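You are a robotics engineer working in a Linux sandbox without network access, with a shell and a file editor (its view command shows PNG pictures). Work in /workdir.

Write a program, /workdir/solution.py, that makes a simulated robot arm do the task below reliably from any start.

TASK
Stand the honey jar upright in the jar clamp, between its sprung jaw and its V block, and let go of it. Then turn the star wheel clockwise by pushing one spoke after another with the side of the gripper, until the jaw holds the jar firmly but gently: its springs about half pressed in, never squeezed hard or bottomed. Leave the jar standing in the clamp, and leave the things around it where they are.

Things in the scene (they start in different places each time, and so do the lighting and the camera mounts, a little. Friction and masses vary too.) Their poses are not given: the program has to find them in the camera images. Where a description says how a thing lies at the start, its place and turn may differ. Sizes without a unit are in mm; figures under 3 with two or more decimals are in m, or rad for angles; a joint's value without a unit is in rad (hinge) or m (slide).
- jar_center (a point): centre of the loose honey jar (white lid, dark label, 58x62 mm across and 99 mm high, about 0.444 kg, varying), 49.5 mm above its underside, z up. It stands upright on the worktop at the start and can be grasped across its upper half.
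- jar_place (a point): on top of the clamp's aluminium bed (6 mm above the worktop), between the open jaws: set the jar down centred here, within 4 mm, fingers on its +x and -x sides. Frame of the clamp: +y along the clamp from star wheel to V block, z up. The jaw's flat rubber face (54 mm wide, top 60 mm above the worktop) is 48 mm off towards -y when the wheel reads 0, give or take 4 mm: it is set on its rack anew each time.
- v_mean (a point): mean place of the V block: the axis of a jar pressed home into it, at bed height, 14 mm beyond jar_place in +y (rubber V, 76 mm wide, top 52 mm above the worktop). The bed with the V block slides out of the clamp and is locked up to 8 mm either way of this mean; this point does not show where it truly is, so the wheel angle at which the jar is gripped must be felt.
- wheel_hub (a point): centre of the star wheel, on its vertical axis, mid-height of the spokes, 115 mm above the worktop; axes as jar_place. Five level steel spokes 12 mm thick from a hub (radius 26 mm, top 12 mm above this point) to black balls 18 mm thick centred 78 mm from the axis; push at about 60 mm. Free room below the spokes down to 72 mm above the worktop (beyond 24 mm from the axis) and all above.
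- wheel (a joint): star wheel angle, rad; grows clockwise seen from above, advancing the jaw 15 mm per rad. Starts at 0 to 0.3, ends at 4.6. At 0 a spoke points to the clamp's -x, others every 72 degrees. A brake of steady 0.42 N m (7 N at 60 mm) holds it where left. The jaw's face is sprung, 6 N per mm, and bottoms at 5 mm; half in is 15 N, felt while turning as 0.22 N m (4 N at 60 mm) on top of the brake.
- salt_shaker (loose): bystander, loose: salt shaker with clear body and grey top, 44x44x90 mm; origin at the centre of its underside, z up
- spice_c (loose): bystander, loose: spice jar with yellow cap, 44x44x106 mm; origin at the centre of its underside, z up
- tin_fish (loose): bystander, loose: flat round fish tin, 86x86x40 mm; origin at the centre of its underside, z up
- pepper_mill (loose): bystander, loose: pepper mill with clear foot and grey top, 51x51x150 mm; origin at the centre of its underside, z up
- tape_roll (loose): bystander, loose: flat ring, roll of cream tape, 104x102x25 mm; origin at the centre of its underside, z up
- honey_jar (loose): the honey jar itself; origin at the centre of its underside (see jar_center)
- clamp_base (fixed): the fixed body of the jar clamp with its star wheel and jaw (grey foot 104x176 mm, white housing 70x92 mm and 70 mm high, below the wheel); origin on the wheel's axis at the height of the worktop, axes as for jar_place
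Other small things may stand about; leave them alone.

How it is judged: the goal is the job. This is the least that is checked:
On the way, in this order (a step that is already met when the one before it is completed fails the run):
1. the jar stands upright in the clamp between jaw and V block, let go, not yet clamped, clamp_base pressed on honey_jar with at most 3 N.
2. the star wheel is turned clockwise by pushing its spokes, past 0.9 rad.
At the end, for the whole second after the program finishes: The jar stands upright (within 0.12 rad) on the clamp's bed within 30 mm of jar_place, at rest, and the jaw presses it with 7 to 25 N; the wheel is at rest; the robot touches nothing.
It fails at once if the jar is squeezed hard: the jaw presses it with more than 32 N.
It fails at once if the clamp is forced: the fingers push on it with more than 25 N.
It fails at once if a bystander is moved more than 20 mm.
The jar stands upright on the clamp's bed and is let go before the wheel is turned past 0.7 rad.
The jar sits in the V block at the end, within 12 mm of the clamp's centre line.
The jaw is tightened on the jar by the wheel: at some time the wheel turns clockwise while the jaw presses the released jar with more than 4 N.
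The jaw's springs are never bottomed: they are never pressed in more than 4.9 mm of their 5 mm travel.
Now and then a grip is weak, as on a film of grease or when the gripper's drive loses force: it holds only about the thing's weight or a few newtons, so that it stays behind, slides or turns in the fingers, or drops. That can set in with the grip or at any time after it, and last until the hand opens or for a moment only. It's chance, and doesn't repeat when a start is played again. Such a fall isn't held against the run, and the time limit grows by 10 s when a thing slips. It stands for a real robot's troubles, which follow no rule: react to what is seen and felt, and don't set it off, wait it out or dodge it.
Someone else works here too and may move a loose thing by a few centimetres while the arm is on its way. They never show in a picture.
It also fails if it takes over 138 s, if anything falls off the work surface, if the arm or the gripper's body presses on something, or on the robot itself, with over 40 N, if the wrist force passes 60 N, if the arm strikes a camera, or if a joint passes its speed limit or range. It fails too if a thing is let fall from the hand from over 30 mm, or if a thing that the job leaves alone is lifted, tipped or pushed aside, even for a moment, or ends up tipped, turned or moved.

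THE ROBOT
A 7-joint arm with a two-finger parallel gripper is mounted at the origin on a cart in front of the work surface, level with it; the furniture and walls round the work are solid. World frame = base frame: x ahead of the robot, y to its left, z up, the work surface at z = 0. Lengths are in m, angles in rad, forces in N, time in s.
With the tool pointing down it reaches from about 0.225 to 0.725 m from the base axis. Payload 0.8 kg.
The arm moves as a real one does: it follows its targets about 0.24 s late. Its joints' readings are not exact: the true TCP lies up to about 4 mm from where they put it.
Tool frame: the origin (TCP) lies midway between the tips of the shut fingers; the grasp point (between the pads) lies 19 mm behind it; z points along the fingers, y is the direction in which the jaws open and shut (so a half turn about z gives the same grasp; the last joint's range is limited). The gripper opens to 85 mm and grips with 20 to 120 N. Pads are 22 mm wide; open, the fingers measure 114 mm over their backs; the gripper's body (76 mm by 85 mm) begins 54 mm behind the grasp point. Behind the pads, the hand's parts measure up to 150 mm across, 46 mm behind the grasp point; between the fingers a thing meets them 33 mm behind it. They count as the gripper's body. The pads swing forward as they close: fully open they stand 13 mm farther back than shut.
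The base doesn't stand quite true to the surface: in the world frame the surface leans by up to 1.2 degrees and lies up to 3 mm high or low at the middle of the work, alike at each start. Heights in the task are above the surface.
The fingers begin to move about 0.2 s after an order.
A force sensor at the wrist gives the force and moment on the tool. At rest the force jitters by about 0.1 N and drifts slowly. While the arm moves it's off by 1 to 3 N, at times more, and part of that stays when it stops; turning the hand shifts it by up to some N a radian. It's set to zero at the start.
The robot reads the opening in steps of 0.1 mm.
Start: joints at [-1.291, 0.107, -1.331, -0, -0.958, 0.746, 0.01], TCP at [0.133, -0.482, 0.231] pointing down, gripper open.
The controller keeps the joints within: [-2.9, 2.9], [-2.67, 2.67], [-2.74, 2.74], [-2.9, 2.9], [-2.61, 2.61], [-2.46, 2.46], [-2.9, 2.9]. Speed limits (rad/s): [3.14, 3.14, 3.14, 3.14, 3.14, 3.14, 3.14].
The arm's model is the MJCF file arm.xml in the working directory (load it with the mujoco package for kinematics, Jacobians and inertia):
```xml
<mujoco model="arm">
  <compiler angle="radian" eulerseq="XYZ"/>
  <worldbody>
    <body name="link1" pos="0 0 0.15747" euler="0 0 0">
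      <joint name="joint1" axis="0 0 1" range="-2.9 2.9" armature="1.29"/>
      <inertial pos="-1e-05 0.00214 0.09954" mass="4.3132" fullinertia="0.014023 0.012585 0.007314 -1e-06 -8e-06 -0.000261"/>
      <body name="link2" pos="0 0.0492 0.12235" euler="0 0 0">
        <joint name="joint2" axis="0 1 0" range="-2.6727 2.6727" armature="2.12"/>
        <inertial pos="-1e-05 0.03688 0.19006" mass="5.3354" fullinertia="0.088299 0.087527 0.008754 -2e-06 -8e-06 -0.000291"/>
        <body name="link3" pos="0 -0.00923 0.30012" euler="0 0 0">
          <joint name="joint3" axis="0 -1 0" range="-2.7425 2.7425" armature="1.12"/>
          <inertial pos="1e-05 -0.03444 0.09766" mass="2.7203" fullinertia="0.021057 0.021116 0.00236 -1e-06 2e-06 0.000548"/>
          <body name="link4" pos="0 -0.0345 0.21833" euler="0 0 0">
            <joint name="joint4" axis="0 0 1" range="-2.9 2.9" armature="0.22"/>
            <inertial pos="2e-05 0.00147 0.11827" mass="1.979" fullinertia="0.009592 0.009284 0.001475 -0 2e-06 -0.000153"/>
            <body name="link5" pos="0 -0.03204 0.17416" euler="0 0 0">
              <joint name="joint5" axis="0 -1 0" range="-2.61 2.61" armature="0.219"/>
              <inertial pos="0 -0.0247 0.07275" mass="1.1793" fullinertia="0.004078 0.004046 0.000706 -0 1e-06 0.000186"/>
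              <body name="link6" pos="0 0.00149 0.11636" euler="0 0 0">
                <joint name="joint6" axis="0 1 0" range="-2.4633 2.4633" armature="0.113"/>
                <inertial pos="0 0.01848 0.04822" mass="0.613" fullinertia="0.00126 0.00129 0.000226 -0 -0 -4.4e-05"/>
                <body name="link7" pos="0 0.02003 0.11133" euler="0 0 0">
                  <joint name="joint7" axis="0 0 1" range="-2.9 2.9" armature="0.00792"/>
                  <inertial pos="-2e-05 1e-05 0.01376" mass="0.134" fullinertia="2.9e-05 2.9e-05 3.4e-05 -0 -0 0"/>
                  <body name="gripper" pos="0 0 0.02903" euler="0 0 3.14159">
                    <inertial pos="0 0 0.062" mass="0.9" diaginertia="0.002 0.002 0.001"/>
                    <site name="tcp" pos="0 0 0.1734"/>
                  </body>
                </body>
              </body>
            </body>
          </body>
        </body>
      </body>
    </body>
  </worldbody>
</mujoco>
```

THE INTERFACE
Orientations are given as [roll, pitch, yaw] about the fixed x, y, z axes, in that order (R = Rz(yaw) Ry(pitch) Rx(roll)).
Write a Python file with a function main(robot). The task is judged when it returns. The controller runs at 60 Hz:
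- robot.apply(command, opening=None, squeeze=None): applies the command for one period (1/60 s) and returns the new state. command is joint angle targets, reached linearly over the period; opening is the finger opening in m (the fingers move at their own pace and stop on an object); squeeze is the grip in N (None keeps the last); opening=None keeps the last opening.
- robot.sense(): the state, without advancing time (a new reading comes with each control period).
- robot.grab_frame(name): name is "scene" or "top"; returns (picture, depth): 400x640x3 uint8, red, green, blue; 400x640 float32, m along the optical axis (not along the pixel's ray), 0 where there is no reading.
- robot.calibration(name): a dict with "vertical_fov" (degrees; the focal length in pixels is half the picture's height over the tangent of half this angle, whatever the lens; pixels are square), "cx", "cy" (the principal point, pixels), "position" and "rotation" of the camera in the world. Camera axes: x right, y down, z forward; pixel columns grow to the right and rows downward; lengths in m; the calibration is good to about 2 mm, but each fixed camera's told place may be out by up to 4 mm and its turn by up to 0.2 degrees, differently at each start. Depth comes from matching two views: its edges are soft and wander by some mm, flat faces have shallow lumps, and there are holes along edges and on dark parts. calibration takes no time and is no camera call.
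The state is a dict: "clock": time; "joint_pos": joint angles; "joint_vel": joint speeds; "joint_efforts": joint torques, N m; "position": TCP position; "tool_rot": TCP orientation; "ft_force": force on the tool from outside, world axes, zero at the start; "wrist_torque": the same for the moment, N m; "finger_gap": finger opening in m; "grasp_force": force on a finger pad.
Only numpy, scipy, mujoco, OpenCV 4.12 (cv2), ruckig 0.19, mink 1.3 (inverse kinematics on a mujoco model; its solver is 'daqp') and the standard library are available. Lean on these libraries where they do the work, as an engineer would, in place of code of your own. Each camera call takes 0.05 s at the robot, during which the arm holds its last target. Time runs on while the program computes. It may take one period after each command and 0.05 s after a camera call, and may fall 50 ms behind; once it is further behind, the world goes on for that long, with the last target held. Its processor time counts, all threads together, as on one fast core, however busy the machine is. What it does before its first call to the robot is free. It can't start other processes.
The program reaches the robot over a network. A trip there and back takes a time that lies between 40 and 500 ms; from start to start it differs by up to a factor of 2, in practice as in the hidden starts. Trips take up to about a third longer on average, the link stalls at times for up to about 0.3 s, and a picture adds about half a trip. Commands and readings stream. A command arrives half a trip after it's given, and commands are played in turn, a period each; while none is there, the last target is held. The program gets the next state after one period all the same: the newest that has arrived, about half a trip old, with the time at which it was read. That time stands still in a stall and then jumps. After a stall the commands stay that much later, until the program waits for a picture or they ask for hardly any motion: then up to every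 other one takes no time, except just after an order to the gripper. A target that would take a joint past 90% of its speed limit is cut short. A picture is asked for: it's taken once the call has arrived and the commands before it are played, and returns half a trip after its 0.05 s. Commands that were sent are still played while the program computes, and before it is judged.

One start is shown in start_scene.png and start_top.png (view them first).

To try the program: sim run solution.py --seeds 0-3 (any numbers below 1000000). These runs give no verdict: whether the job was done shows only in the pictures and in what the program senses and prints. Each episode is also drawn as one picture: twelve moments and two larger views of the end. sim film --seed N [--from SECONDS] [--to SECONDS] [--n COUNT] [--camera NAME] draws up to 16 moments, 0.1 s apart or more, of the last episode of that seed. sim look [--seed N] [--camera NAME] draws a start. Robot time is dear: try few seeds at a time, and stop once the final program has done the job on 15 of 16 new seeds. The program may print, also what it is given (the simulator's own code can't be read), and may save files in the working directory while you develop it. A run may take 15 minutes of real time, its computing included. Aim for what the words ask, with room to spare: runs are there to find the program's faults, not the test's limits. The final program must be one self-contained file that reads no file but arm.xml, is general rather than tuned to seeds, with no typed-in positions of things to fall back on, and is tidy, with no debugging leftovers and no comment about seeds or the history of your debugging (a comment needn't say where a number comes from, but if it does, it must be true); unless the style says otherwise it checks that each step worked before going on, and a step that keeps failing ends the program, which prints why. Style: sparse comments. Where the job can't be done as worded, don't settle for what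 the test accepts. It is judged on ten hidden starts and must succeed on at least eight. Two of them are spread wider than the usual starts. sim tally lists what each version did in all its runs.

```bash
cd /workdir; ls -la; sim --help; sim run --help; nproc; python -V
```

View /workdir/start_scene.png

View /workdir/start_top.png

```text
total 752
drwxr-xr-x  3 agent agent   4096 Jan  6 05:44 .
drwxr-xr-x 23 root  root    4096 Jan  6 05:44 ..
-rw-r--r--  1 agent agent   2409 Jan  1  1970 arm.xml
drwxr-xr-x  2 agent agent   4096 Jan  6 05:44 pics
-rw-r--r--  1 agent agent 372567 Jan  1  1970 start_scene.png
-rw-r--r--  1 agent agent 379203 Jan  1  1970 start_top.png
usage: sim [-h] {run,look,film,tally} ...

positional arguments:
  {run,look,film,tally}

options:
  -h, --help            show this help message and exit
usage: sim run [-h] [--seeds SEEDS] [--film] program

positional arguments:
  program

options:
  -h, --help     show this help message and exit
  --seeds SEEDS
  --film
4
Python 3.13.15
```

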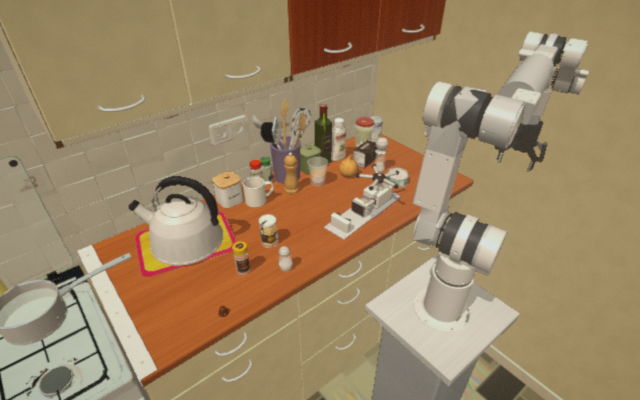

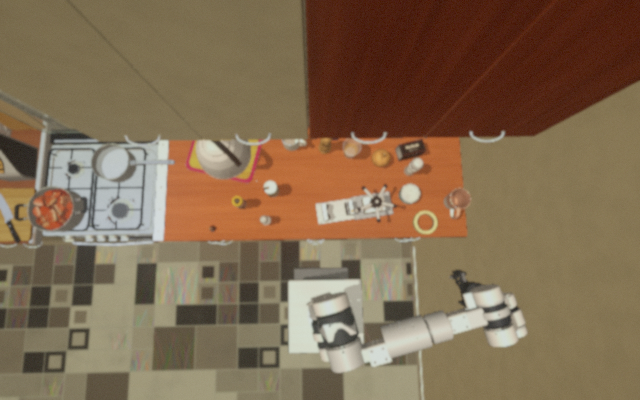

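```bash
cd /workdir; mkdir -p data; cat > cap.py <<'E'
import numpy as np, pickle, time, os
def main(robot):
    d={'cal':{n:robot.calibration(n) for n in('scene','top')},'s':robot.sense()}
    for n in('scene','top'):
        d[n]=[]
        for i in range(4):
            d[n].append(robot.grab_frame(n)); print(robot.sense()['clock'])
    print(d['cal'],d['s'])
    f='data/cap_%d.pkl'%time.time_ns(); pickle.dump(d,open(f,'wb')); print(f)
E
time sim run cap.py --seeds 0-7; ls data pics; sim look --help; sim film --help
```

```text
seed 0: ran (5.86 s)
  peaks (forces smoothed over 0.04 s; joint_speed as a share of its limit): {'wrist_N': 0.66, 'joint_speed': 0.01}
  printed:
    0.4
    0.9667
    1.525
    2.1167
    2.675
    3.25
    3.825
    4.3833
    {'scene': {'vertical_fov': 52.78798239762524, 'cx': 315.9262983399687, 'cy': 207.30989355674507, 'position': array([-0.33982059,  0.72990137,  0.90927797]), 'rotation': array([-2.21876622,  0.01964687, -2.299745  ])}, 'top': {'vertical_fov': 60.80140883245088, 'cx': 316.6741578867106, 'cy': 200.07734415861336, 'position': array([0.25748992, 0.06498675, 1.49807345]), 'rotation': array([-2.96415338, -0.00960201, -1.56680139])}} {'clock': 0.0, 'joint_pos': array([-1.29093721e+00,  1.15767647e-01, -1.34215872e+00,  1.24608453e-03,
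           -9.60869868e-01,  7.45962464e-01,  1.01081457e-02]), 'joint_vel': array([ 0.00266037, -0.01983154,  0.0189577 , -0.00037118,  0.0093219 ,
           -0.00073933,  0.00027089]), 'joint_efforts': array([-3.54442394e-02, -2.53948577e+01,  2.13380878e+01, -7.81230418e-01,
            1.70125871e+00,  1.38126611e-01,  5.72915641e-03]), 'position': array([ 0.13218608, -0.47638461,  0.22118371]), 'tool_rot': array([-3.14058843,  0.02317727, -1.30087903]), 'ft_force': array([0., 0., 0.]), 'wrist_torque': array([-0.00139303, -0.00090106, -0.00209534]), 'grasp_force': 0.0, 'finger_gap': 0.08537600000000001}
    data/cap_1799215506132394518.pkl
seed 1: ran (6.14 s)
  peaks (forces smoothed over 0.04 s; joint_speed as a share of its limit): {'wrist_N': 0.66, 'joint_speed': 0.01}
  printed:
    0.4167
    1.025
    1.625
    2.2333
    2.825
    3.4333
    4.0417
    4.6583
    {'scene': {'vertical_fov': 52.78798239762524, 'cx': 315.9262983399687, 'cy': 207.30989355674507, 'position': array([-0.32453646,  0.74773516,  0.91380588]), 'rotation': array([-2.21749933e+00,  1.62272149e-03, -2.26059963e+00])}, 'top': {'vertical_fov': 60.80140883245088, 'cx': 316.6741578867106, 'cy': 200.07734415861336, 'position': array([0.2597533 , 0.05352046, 1.49527181]), 'rotation': array([-2.9867274 , -0.01151653, -1.5900197 ])}} {'clock': 0.0, 'joint_pos': array([-1.29093270e+00,  1.15771783e-01, -1.34216501e+00,  1.24159287e-03,
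           -9.60868594e-01,  7.45974400e-01,  1.00992265e-02]), 'joint_vel': array([ 0.00280845, -0.01945546,  0.02088975,  0.00050488,  0.00944902,
           -0.001508  ,  0.00056102]), 'joint_efforts': array([-3.46058870e-02, -2.53886195e+01,  2.13410867e+01, -7.73804612e-01,
            1.70681557e+00,  1.40522493e-01,  5.63148395e-03]), 'position': array([ 0.13218489, -0.47637902,  0.22117899]), 'tool_rot': array([-3.1405929 ,  0.02319831, -1.3008662 ]), 'ft_force': array([0., 0., 0.]), 'wrist_torque': array([ 0.0020677 , -0.00473081,  0.00139966]), 'grasp_force': 0.0, 'finger_gap': 0.08537600000000001}
    data/cap_1799215506689248112.pkl
seed 2: ran (6.61 s)
  peaks (forces smoothed over 0.04 s; joint_speed as a share of its limit): {'wrist_N': 0.66, 'joint_speed': 0.01}
  printed:
    0.45
    1.1167
    1.7833
    2.4417
    3.1083
    3.775
    4.4417
    5.1
    {'scene': {'vertical_fov': 52.78798239762524, 'cx': 315.9262983399687, 'cy': 207.30989355674507, 'position': array([-0.3438951 ,  0.72806686,  0.91984738]), 'rotation': array([-2.2211924 , -0.00414744, -2.2683876 ])}, 'top': {'vertical_fov': 60.80140883245088, 'cx': 316.6741578867106, 'cy': 200.07734415861336, 'position': array([0.24414491, 0.04714605, 1.5218792 ]), 'rotation': array([-2.96897564e+00, -1.46707582e-05, -1.59954017e+00])}} {'clock': 0.0, 'joint_pos': array([-1.29092662e+00,  1.15771937e-01, -1.34216211e+00,  1.24566374e-03,
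           -9.60873503e-01,  7.45978020e-01,  1.01022338e-02]), 'joint_vel': array([ 0.00430431, -0.01905141,  0.02040325, -0.00110945,  0.00932401,
           -0.00202471,  0.00024798]), 'joint_efforts': array([-3.55567778e-02, -2.53943454e+01,  2.13317634e+01, -7.81298461e-01,
            1.70296772e+00,  1.38549985e-01, -1.01837623e-03]), 'position': array([ 0.1321888 , -0.47637577,  0.22117989]), 'tool_rot': array([-3.14058898,  0.02320413, -1.30086257]), 'ft_force': array([0., 0., 0.]), 'wrist_torque': array([ 0.00052074,  0.00271675, -0.00147965]), 'grasp_force': 0.0, 'finger_gap': 0.08537600000000001}
    data/cap_1799215507809235902.pkl
seed 3: ran (5.33 s)
  peaks (forces smoothed over 0.04 s; joint_speed as a share of its limit): {'wrist_N': 0.66, 'joint_speed': 0.01}
  printed:
    0.35
    0.8583
    1.3583
    1.8667
    2.3667
    2.875
    3.375
    3.875
    {'scene': {'vertical_fov': 52.78798239762524, 'cx': 315.9262983399687, 'cy': 207.30989355674507, 'position': array([-0.33501245,  0.73932114,  0.92392725]), 'rotation': array([-2.21900957, -0.02165541, -2.24841099])}, 'top': {'vertical_fov': 60.80140883245088, 'cx': 316.6741578867106, 'cy': 200.07734415861336, 'position': array([0.25965   , 0.04656179, 1.51729608]), 'rotation': array([-2.98027195e+00, -1.89077233e-03, -1.58322788e+00])}} {'clock': 0.0, 'joint_pos': array([-1.29093100e+00,  1.15771125e-01, -1.34216662e+00,  1.24515093e-03,
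           -9.60862520e-01,  7.45972022e-01,  1.01036567e-02]), 'joint_vel': array([ 0.00377571, -0.01885155,  0.01959653, -0.00087367,  0.00883339,
           -0.00289284,  0.00011592]), 'joint_efforts': array([-2.92234416e-02, -2.53916815e+01,  2.13350202e+01, -7.86995458e-01,
            1.70280554e+00,  1.42170757e-01,  6.93341005e-03]), 'position': array([ 0.13218782, -0.47638094,  0.22117895]), 'tool_rot': array([-3.14058939,  0.02319085, -1.30086846]), 'ft_force': array([0., 0., 0.]), 'wrist_torque': array([-0.00137615, -0.00191309, -0.00292545]), 'grasp_force': 0.0, 'finger_gap': 0.08537600000000001}
    data/cap_1799215505024256970.pkl
seed 4: ran (6.51 s)
  peaks (forces smoothed over 0.04 s; joint_speed as a share of its limit): {'wrist_N': 0.66, 'joint_speed': 0.01}
  printed:
    0.4333
    1.075
    1.7167
    2.3417
    2.9917
    3.6333
    4.3833
    5.0167
    {'scene': {'vertical_fov': 52.78798239762524, 'cx': 315.9262983399687, 'cy': 207.30989355674507, 'position': array([-0.32835701,  0.75080779,  0.93363151]), 'rotation': array([-2.22683828, -0.00814718, -2.27240708])}, 'top': {'vertical_fov': 60.80140883245088, 'cx': 316.6741578867106, 'cy': 200.07734415861336, 'position': array([0.26154525, 0.05199924, 1.4927632 ]), 'rotation': array([-2.96225559, -0.01023378, -1.60209149])}} {'clock': 0.0, 'joint_pos': array([-1.29093163e+00,  1.15771973e-01, -1.34216338e+00,  1.24876919e-03,
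           -9.60867652e-01,  7.45971715e-01,  1.00938644e-02]), 'joint_vel': array([ 0.00338024, -0.01986184,  0.01933147, -0.00013235,  0.00922178,
           -0.00247953,  0.0001133 ]), 'joint_efforts': array([-3.33181136e-02, -2.53993940e+01,  2.13327406e+01, -7.80154459e-01,
            1.69996773e+00,  1.46762367e-01, -2.52956440e-03]), 'position': array([ 0.1321887 , -0.4763798 ,  0.22117962]), 'tool_rot': array([-3.14058559,  0.02319331, -1.3008588 ]), 'ft_force': array([0., 0., 0.]), 'wrist_torque': array([ 0.00543378, -0.00390277,  0.00583526]), 'grasp_force': 0.0, 'finger_gap': 0.08537600000000001}
    data/cap_1799215532952907517.pkl
seed 5: ran (5.81 s)
  peaks (forces smoothed over 0.04 s; joint_speed as a share of its limit): {'wrist_N': 0.66, 'joint_speed': 0.01}
  printed:
    0.3833
    0.9583
    1.5167
    2.0833
    2.6417
    3.2
    3.775
    4.3417
    {'scene': {'vertical_fov': 52.78798239762524, 'cx': 315.9262983399687, 'cy': 207.30989355674507, 'position': array([-0.33388186,  0.75631156,  0.91121328]), 'rotation': array([-2.19341722,  0.00801961, -2.26647179])}, 'top': {'vertical_fov': 60.80140883245088, 'cx': 316.6741578867106, 'cy': 200.07734415861336, 'position': array([0.23519597, 0.05275973, 1.52205363]), 'rotation': array([-2.95766421, -0.00764239, -1.58912167])}} {'clock': 0.0, 'joint_pos': array([-1.29093066e+00,  1.15767188e-01, -1.34216456e+00,  1.23826950e-03,
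           -9.60866795e-01,  7.45966045e-01,  1.00924977e-02]), 'joint_vel': array([ 0.00317634, -0.0203098 ,  0.02010432, -0.00038697,  0.00927976,
           -0.00355389, -0.00047384]), 'joint_efforts': array([-3.07162018e-02, -2.54009091e+01,  2.13384580e+01, -7.89866836e-01,
            1.69884204e+00,  1.37000753e-01,  8.27484625e-03]), 'position': array([ 0.13218561, -0.47638275,  0.22118157]), 'tool_rot': array([-3.14059589,  0.02318307, -1.30085789]), 'ft_force': array([0., 0., 0.]), 'wrist_torque': array([-0.00045922,  0.00122918,  0.00197039]), 'grasp_force': 0.0, 'finger_gap': 0.08537600000000001}
    data/cap_1799215534037358636.pkl
seed 6: ran (5.47 s)
  peaks (forces smoothed over 0.04 s; joint_speed as a share of its limit): {'wrist_N': 0.66, 'joint_speed': 0.01}
  printed:
    0.3583
    0.8833
    1.4
    1.9167
    2.4333
    2.975
    3.4833
    4.0167
    {'scene': {'vertical_fov': 52.78798239762524, 'cx': 315.9262983399687, 'cy': 207.30989355674507, 'position': array([-0.32268711,  0.75627579,  0.9348023 ]), 'rotation': array([-2.21560539,  0.01535416, -2.28939298])}, 'top': {'vertical_fov': 60.80140883245088, 'cx': 316.6741578867106, 'cy': 200.07734415861336, 'position': array([0.24386251, 0.03353361, 1.52170236]), 'rotation': array([-2.97236279, -0.00585186, -1.5479516 ])}} {'clock': 0.0, 'joint_pos': array([-1.29093762e+00,  1.15766447e-01, -1.34216472e+00,  1.24321504e-03,
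           -9.60875003e-01,  7.45977241e-01,  1.01003052e-02]), 'joint_vel': array([ 3.73979477e-03, -1.99411115e-02,  1.94732202e-02, -5.74431470e-05,
            9.03949934e-03, -2.54139900e-03,  2.09198901e-04]), 'joint_efforts': array([-2.80278697e-02, -2.53889428e+01,  2.13383541e+01, -7.80111355e-01,
            1.69608557e+00,  1.41747571e-01,  1.27613756e-03]), 'position': array([ 0.13218234, -0.47637656,  0.22118132]), 'tool_rot': array([-3.14059135,  0.02320195, -1.30087196]), 'ft_force': array([0., 0., 0.]), 'wrist_torque': array([0.00239056, 0.00086995, 0.00110876]), 'grasp_force': 0.0, 'finger_gap': 0.08537600000000001}
    data/cap_1799215533523086302.pkl
seed 7: ran (4.77 s)
  peaks (forces smoothed over 0.04 s; joint_speed as a share of its limit): {'wrist_N': 0.66, 'joint_speed': 0.01}
  printed:
    0.3083
    0.7417
    1.1667
    1.6
    2.0333
    2.4667
    2.9083
    3.3417
    {'scene': {'vertical_fov': 52.78798239762524, 'cx': 315.9262983399687, 'cy': 207.30989355674507, 'position': array([-0.353207  ,  0.73490511,  0.90738942]), 'rotation': array([-2.18879797,  0.00847968, -2.26876716])}, 'top': {'vertical_fov': 60.80140883245088, 'cx': 316.6741578867106, 'cy': 200.07734415861336, 'position': array([0.26159435, 0.06347522, 1.49141136]), 'rotation': array([-2.98060947, -0.02988548, -1.58739442])}} {'clock': 0.0, 'joint_pos': array([-1.29093596e+00,  1.15772127e-01, -1.34216568e+00,  1.23653660e-03,
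           -9.60867616e-01,  7.45967506e-01,  1.01000680e-02]), 'joint_vel': array([ 0.00371888, -0.01932325,  0.02062741, -0.00095155,  0.00920656,
           -0.0018805 , -0.00026592]), 'joint_efforts': array([-2.26441988e-02, -2.53986710e+01,  2.13279791e+01, -7.74338615e-01,
            1.69950907e+00,  1.31419977e-01,  6.18764636e-03]), 'position': array([ 0.132182  , -0.47638222,  0.22117858]), 'tool_rot': array([-3.14059788,  0.0231914 , -1.300871  ]), 'ft_force': array([0., 0., 0.]), 'wrist_torque': array([-0.00291809,  0.0019542 ,  0.00529406]), 'grasp_force': 0.0, 'finger_gap': 0.08537600000000001}
    data/cap_1799215535061787470.pkl
8 run
data:
cap_1799215505024256970.pkl
cap_1799215506132394518.pkl
cap_1799215506689248112.pkl
cap_1799215507809235902.pkl
cap_1799215532952907517.pkl
cap_1799215533523086302.pkl
cap_1799215534037358636.pkl
cap_1799215535061787470.pkl

pics:
usage: sim look [-h] [--seed SEED] [--camera CAMERA]

options:
  -h, --help       show this help message and exit
  --seed SEED
  --camera CAMERA
usage: sim film [-h] [--seed SEED] [--from START] [--to STOP] [--n N]
                [--camera CAMERA]

options:
  -h, --help       show this help message and exit
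  --seed SEED
  --from START
  --to STOP
  --n N
  --camera CAMERA

real	0m54.311s
user	0m0.047s
sys	0m0.013s
```

```bash
cd /workdir/data; i=0; for n in 506132394518 506689248112 507809235902 505024256970 532952907517 534037358636 533523086302 535061787470; do mv cap_1799215$n.pkl s$i.pkl; i=$((i+1)); done; cd ..
cat > viz.py <<'E'
import numpy as np, pickle, cv2
from scipy.spatial.transform import Rotation as Ro
def load(i): return pickle.load(open(f'data/s{i}.pkl','rb'))
def cloud(c,d):
    f=200/np.tan(np.radians(c['vertical_fov'])/2); v,u=np.mgrid[:400,:640]
    P=np.stack([(u-c['cx'])/f*d,(v-c['cy'])/f*d,d],-1)
    return P@Ro.from_euler('xyz',c['rotation']).as_matrix().T+c['position']
if __name__=='__main__':
    A=[];B=[]
    for i in range(8):
        d=load(i)
        A.append(cv2.resize(d['top'][0][0][120:260,160:490,::-1],None,fx=3,fy=3,interpolation=cv2.INTER_CUBIC))
        B.append(cv2.resize(d['scene'][0][0][110:310,150:480,::-1],None,fx=3,fy=3,interpolation=cv2.INTER_CUBIC))
    cv2.imwrite('a.png',np.vstack([np.hstack(A[i:i+2]) for i in range(0,8,2)]))
    cv2.imwrite('b.png',np.vstack([np.hstack(B[i:i+2]) for i in range(0,6,2)]))
E
python viz.py; python -c "import matplotlib"
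```

View /workdir/a.png

View /workdir/b.png

```text
Traceback (most recent call last):
  File "<string>", line 1, in <module>
    import matplotlib
ModuleNotFoundError: No module named 'matplotlib'
```

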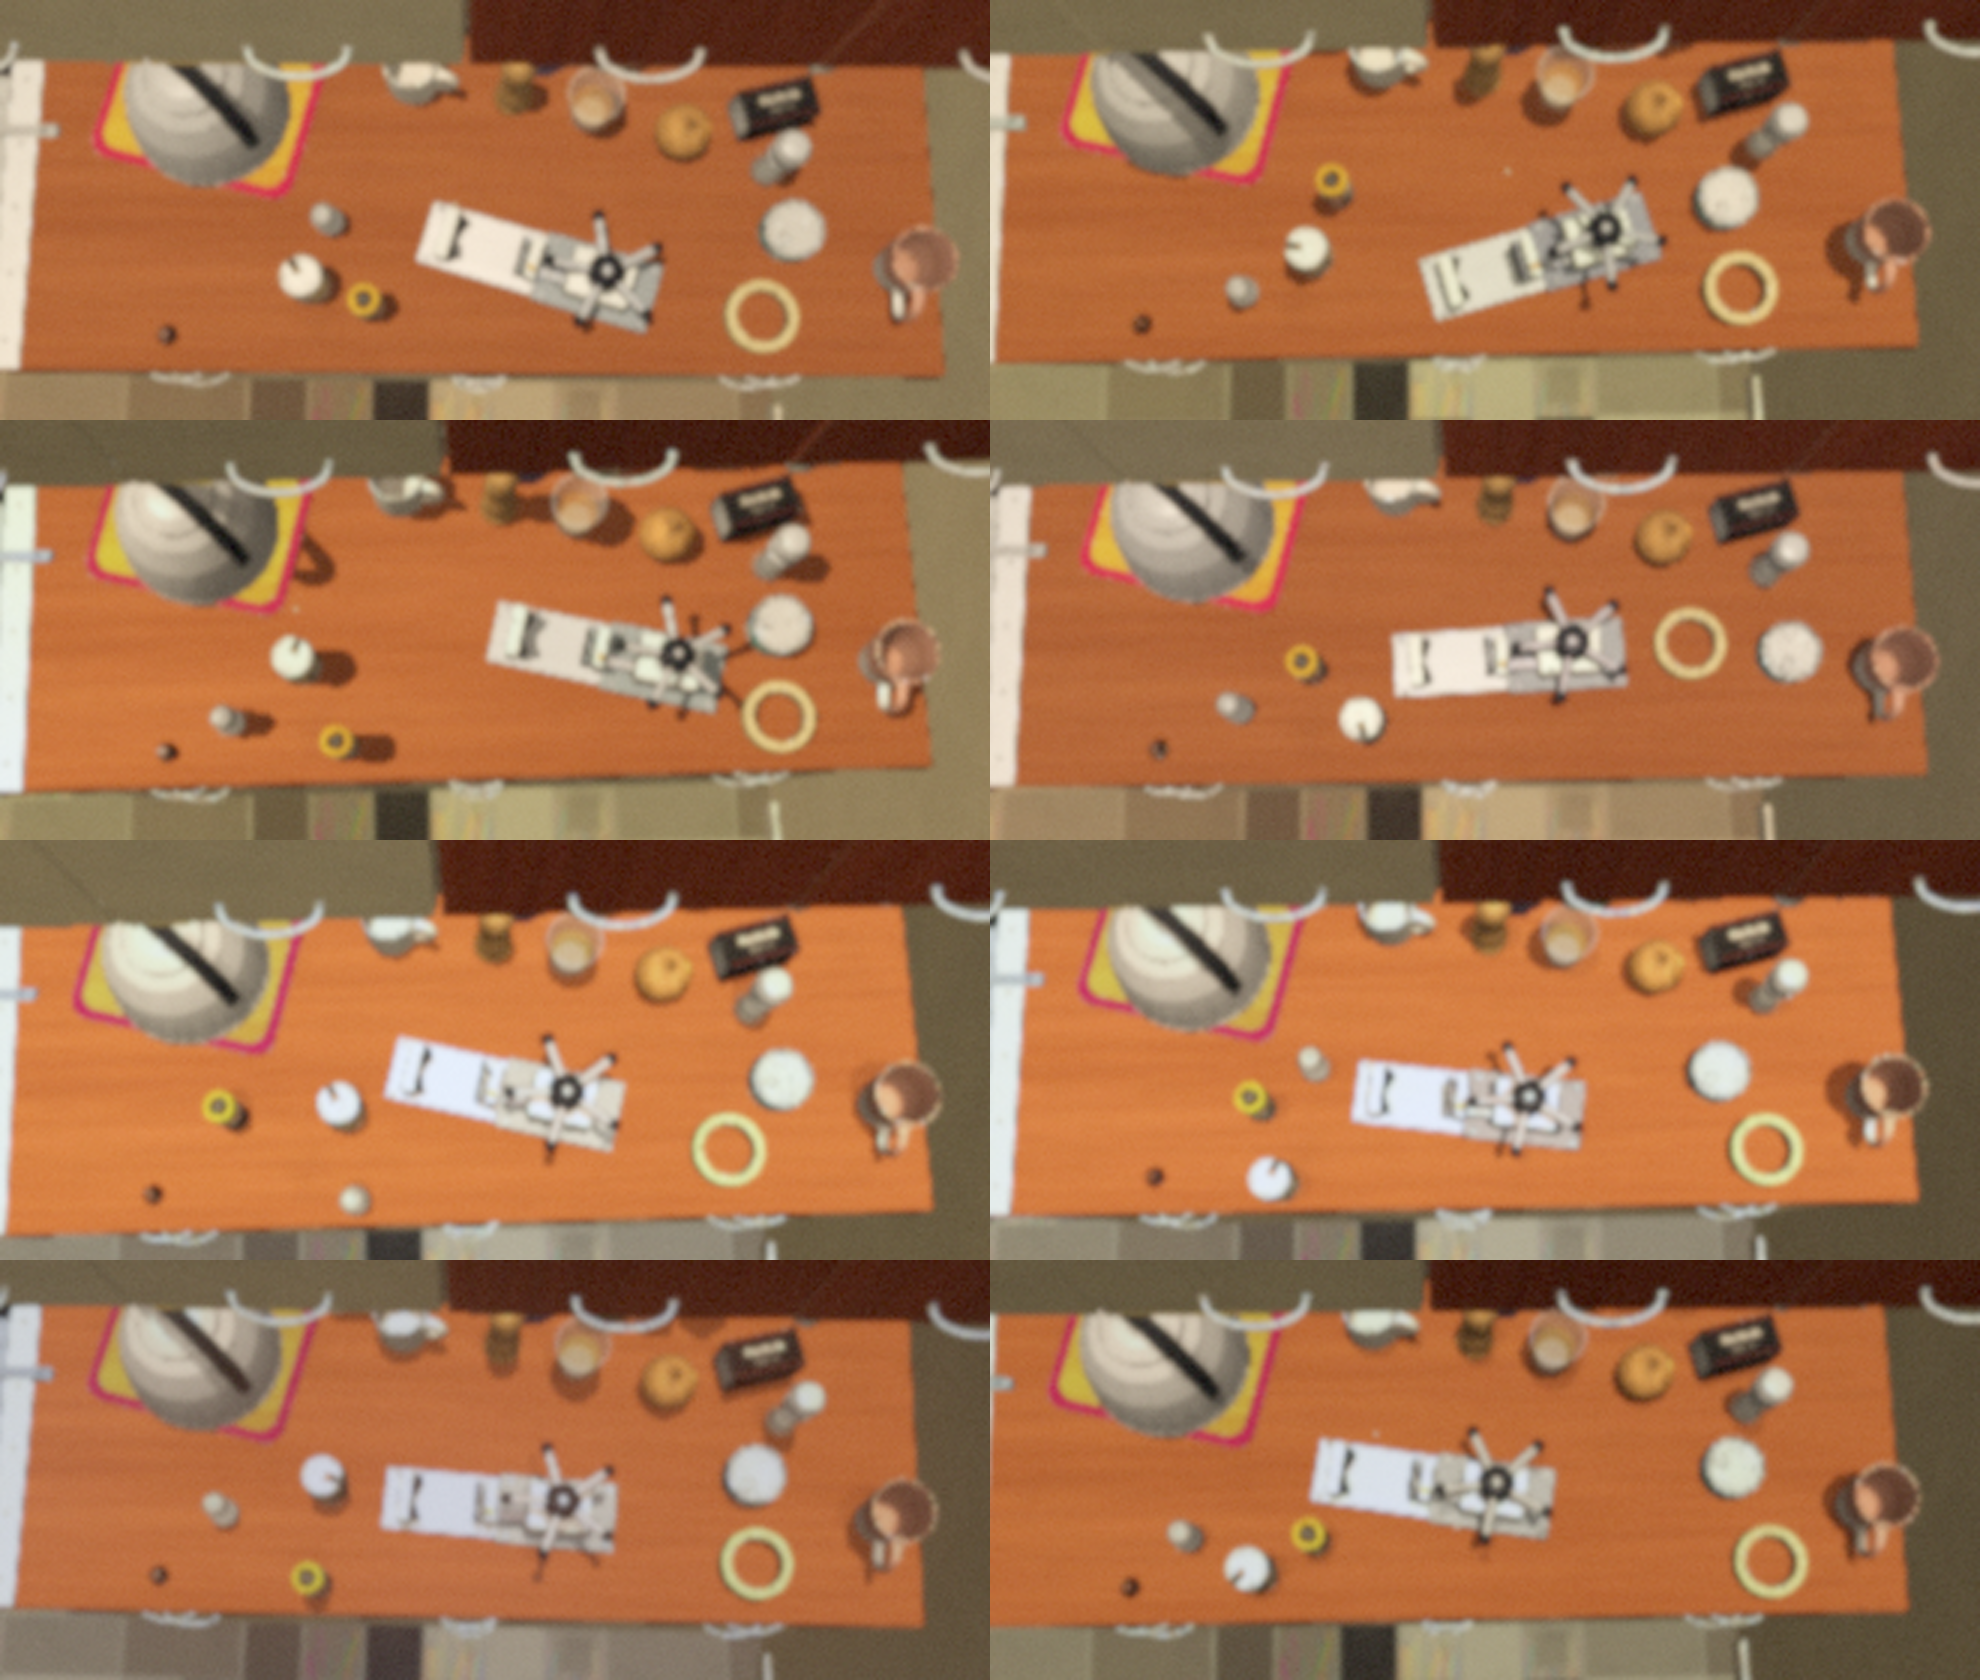

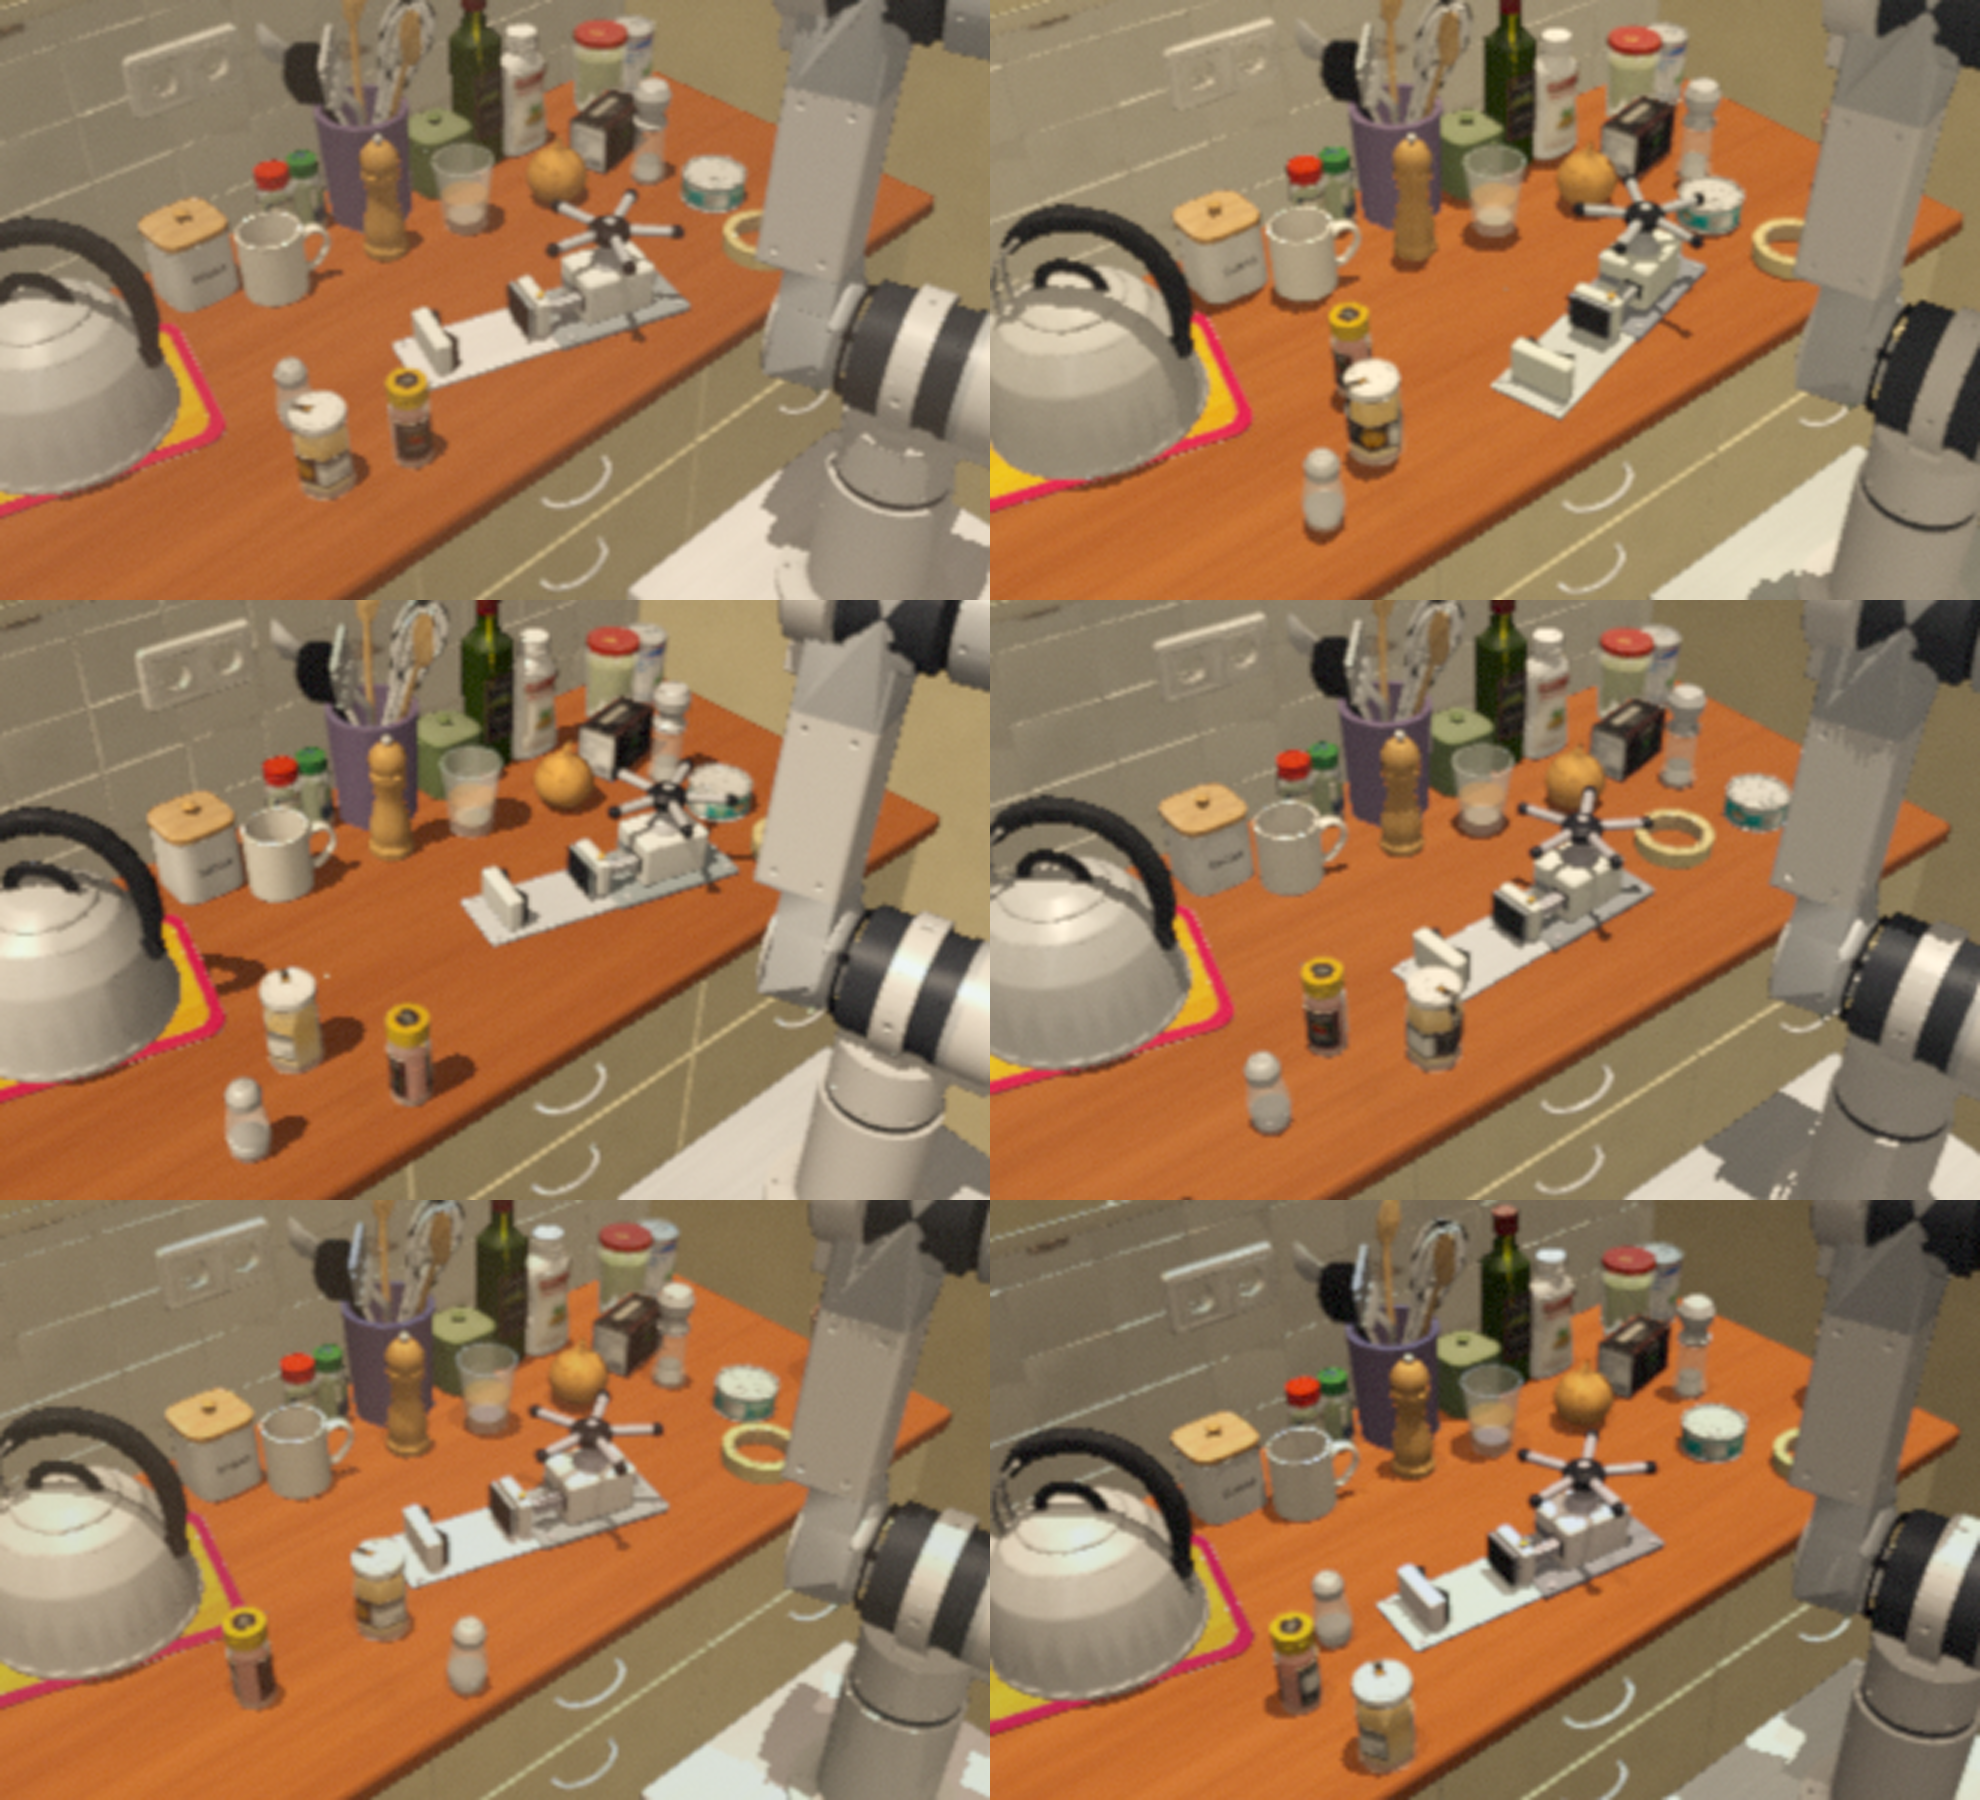

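```bash
cd /workdir; cat > v2.py <<'E'
from viz import *
rows=[]
for i in range(8):
    d=load(i); r=[]
    for n in('top','scene'):
        D=np.array([f[1] for f in d[n]]); P=cloud(d['cal'][n],D[0])
        m=(D[0]>0)&(abs(P[...,2])<.02)&(P[...,0]>.3)&(P[...,0]<.75)&(abs(P[...,1])<.55)
        Q=P[m]
        for k in range(5):
            A=np.c_[Q[:,:2]-[.45,0],np.ones(len(Q))]; c=np.linalg.lstsq(A,Q[:,2],rcond=None)[0]; e=Q[:,2]-A@c; Q=Q[abs(e)<2.5*e.std()]
        mm=m&(D>0).all(0)
        print(i,n,c.round(4),e.std().round(4),'temporal',np.median(D.std(0)[mm]), 'edge',np.percentile(Q[:,0],.5))
        h=P[...,2]-(c[0]*(P[...,0]-.45)+c[1]*P[...,1]+c[2])
        sl=np.s_[120:260,160:490] if n=='top' else np.s_[140:280,150:480]
        for lo,hi in((-.01,.14),(-.008,.008)):
            im=cv2.applyColorMap(np.clip((h-lo)/(hi-lo)*255,0,255).astype('u1'),cv2.COLORMAP_TURBO); im[D[0]==0]=0
            r.append(cv2.resize(im[sl],None,fx=3,fy=3,interpolation=0))
    if i<2: rows+= [np.hstack(r[:2]),np.hstack(r[2:])]
cv2.imwrite('a.png',np.vstack(rows))
d=load(0);P=cloud(d['cal']['scene'],d['scene'][0][1])
for u,v in[(120,103),(240,72),(338,47),(200,60),(350,20),(300,75),(200,108),(200,160),(330,90)]: print(u,v,P[v,u].round(3))
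E
python v2.py
```

View /workdir/a.png

```text
0 top [ 0.0071 -0.0072  0.0002] 0.0039 temporal 0.0027813518 edge 0.335269725556729
0 scene [ 0.0049 -0.0058  0.003 ] 0.0028 temporal 0.0023841297 edge 0.3204192764386793
1 top [ 0.0016 -0.0048 -0.0021] 0.004 temporal 0.0027811283 edge 0.33044938672460183
1 scene [ 0.006  -0.0062 -0.0018] 0.003 temporal 0.002436393 edge 0.33087843693816293
2 top [ 0.0087 -0.0063  0.0046] 0.0041 temporal 0.002844566 edge 0.3350853785829696
2 scene [ 0.0112 -0.0041 -0.0036] 0.003 temporal 0.0024824538 edge 0.32697911867161883
3 top [ 0.0066 -0.0106  0.0031] 0.0041 temporal 0.002841461 edge 0.3326210859044294
3 scene [ 0.008  -0.011   0.0035] 0.003 temporal 0.0024476773 edge 0.3305255009479529
4 top [ 0.0045 -0.0075 -0.0006] 0.004 temporal 0.0027703308 edge 0.3294153826950047
4 scene [ 0.0074 -0.0087  0.0042] 0.003 temporal 0.0024584378 edge 0.32570082842771014
5 top [ 0.0072 -0.0067 -0.0032] 0.0041 temporal 0.002877216 edge 0.3317143535571191
5 scene [ 0.0084 -0.0083  0.004 ] 0.003 temporal 0.0024820191 edge 0.32982235865142967
6 top [ 0.007  -0.0088  0.0048] 0.0041 temporal 0.0028377739 edge 0.3333571784014479
6 scene [ 0.0061 -0.0079  0.0067] 0.003 temporal 0.002462305 edge 0.3297658982739912
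7 top [ 0.011  -0.0057  0.0016] 0.004 temporal 0.002756243 edge 0.3362413182209288
7 scene [ 0.0109 -0.0056 -0.0008] 0.0031 temporal 0.0024400554 edge 0.32456292562315053
120 103 [0.598 0.489 0.56 ]
240 72 [0.593 0.175 0.556]
338 47 [ 0.601 -0.194  0.544]
200 60 [0.601 0.278 0.607]
350 20 [ 0.597 -0.24   0.617]
300 75 [ 0.9   -0.278  0.363]
200 108 [0.912 0.161 0.352]
200 160 [0.911 0.203 0.163]
330 90 [ 0.917 -0.458  0.248]
```

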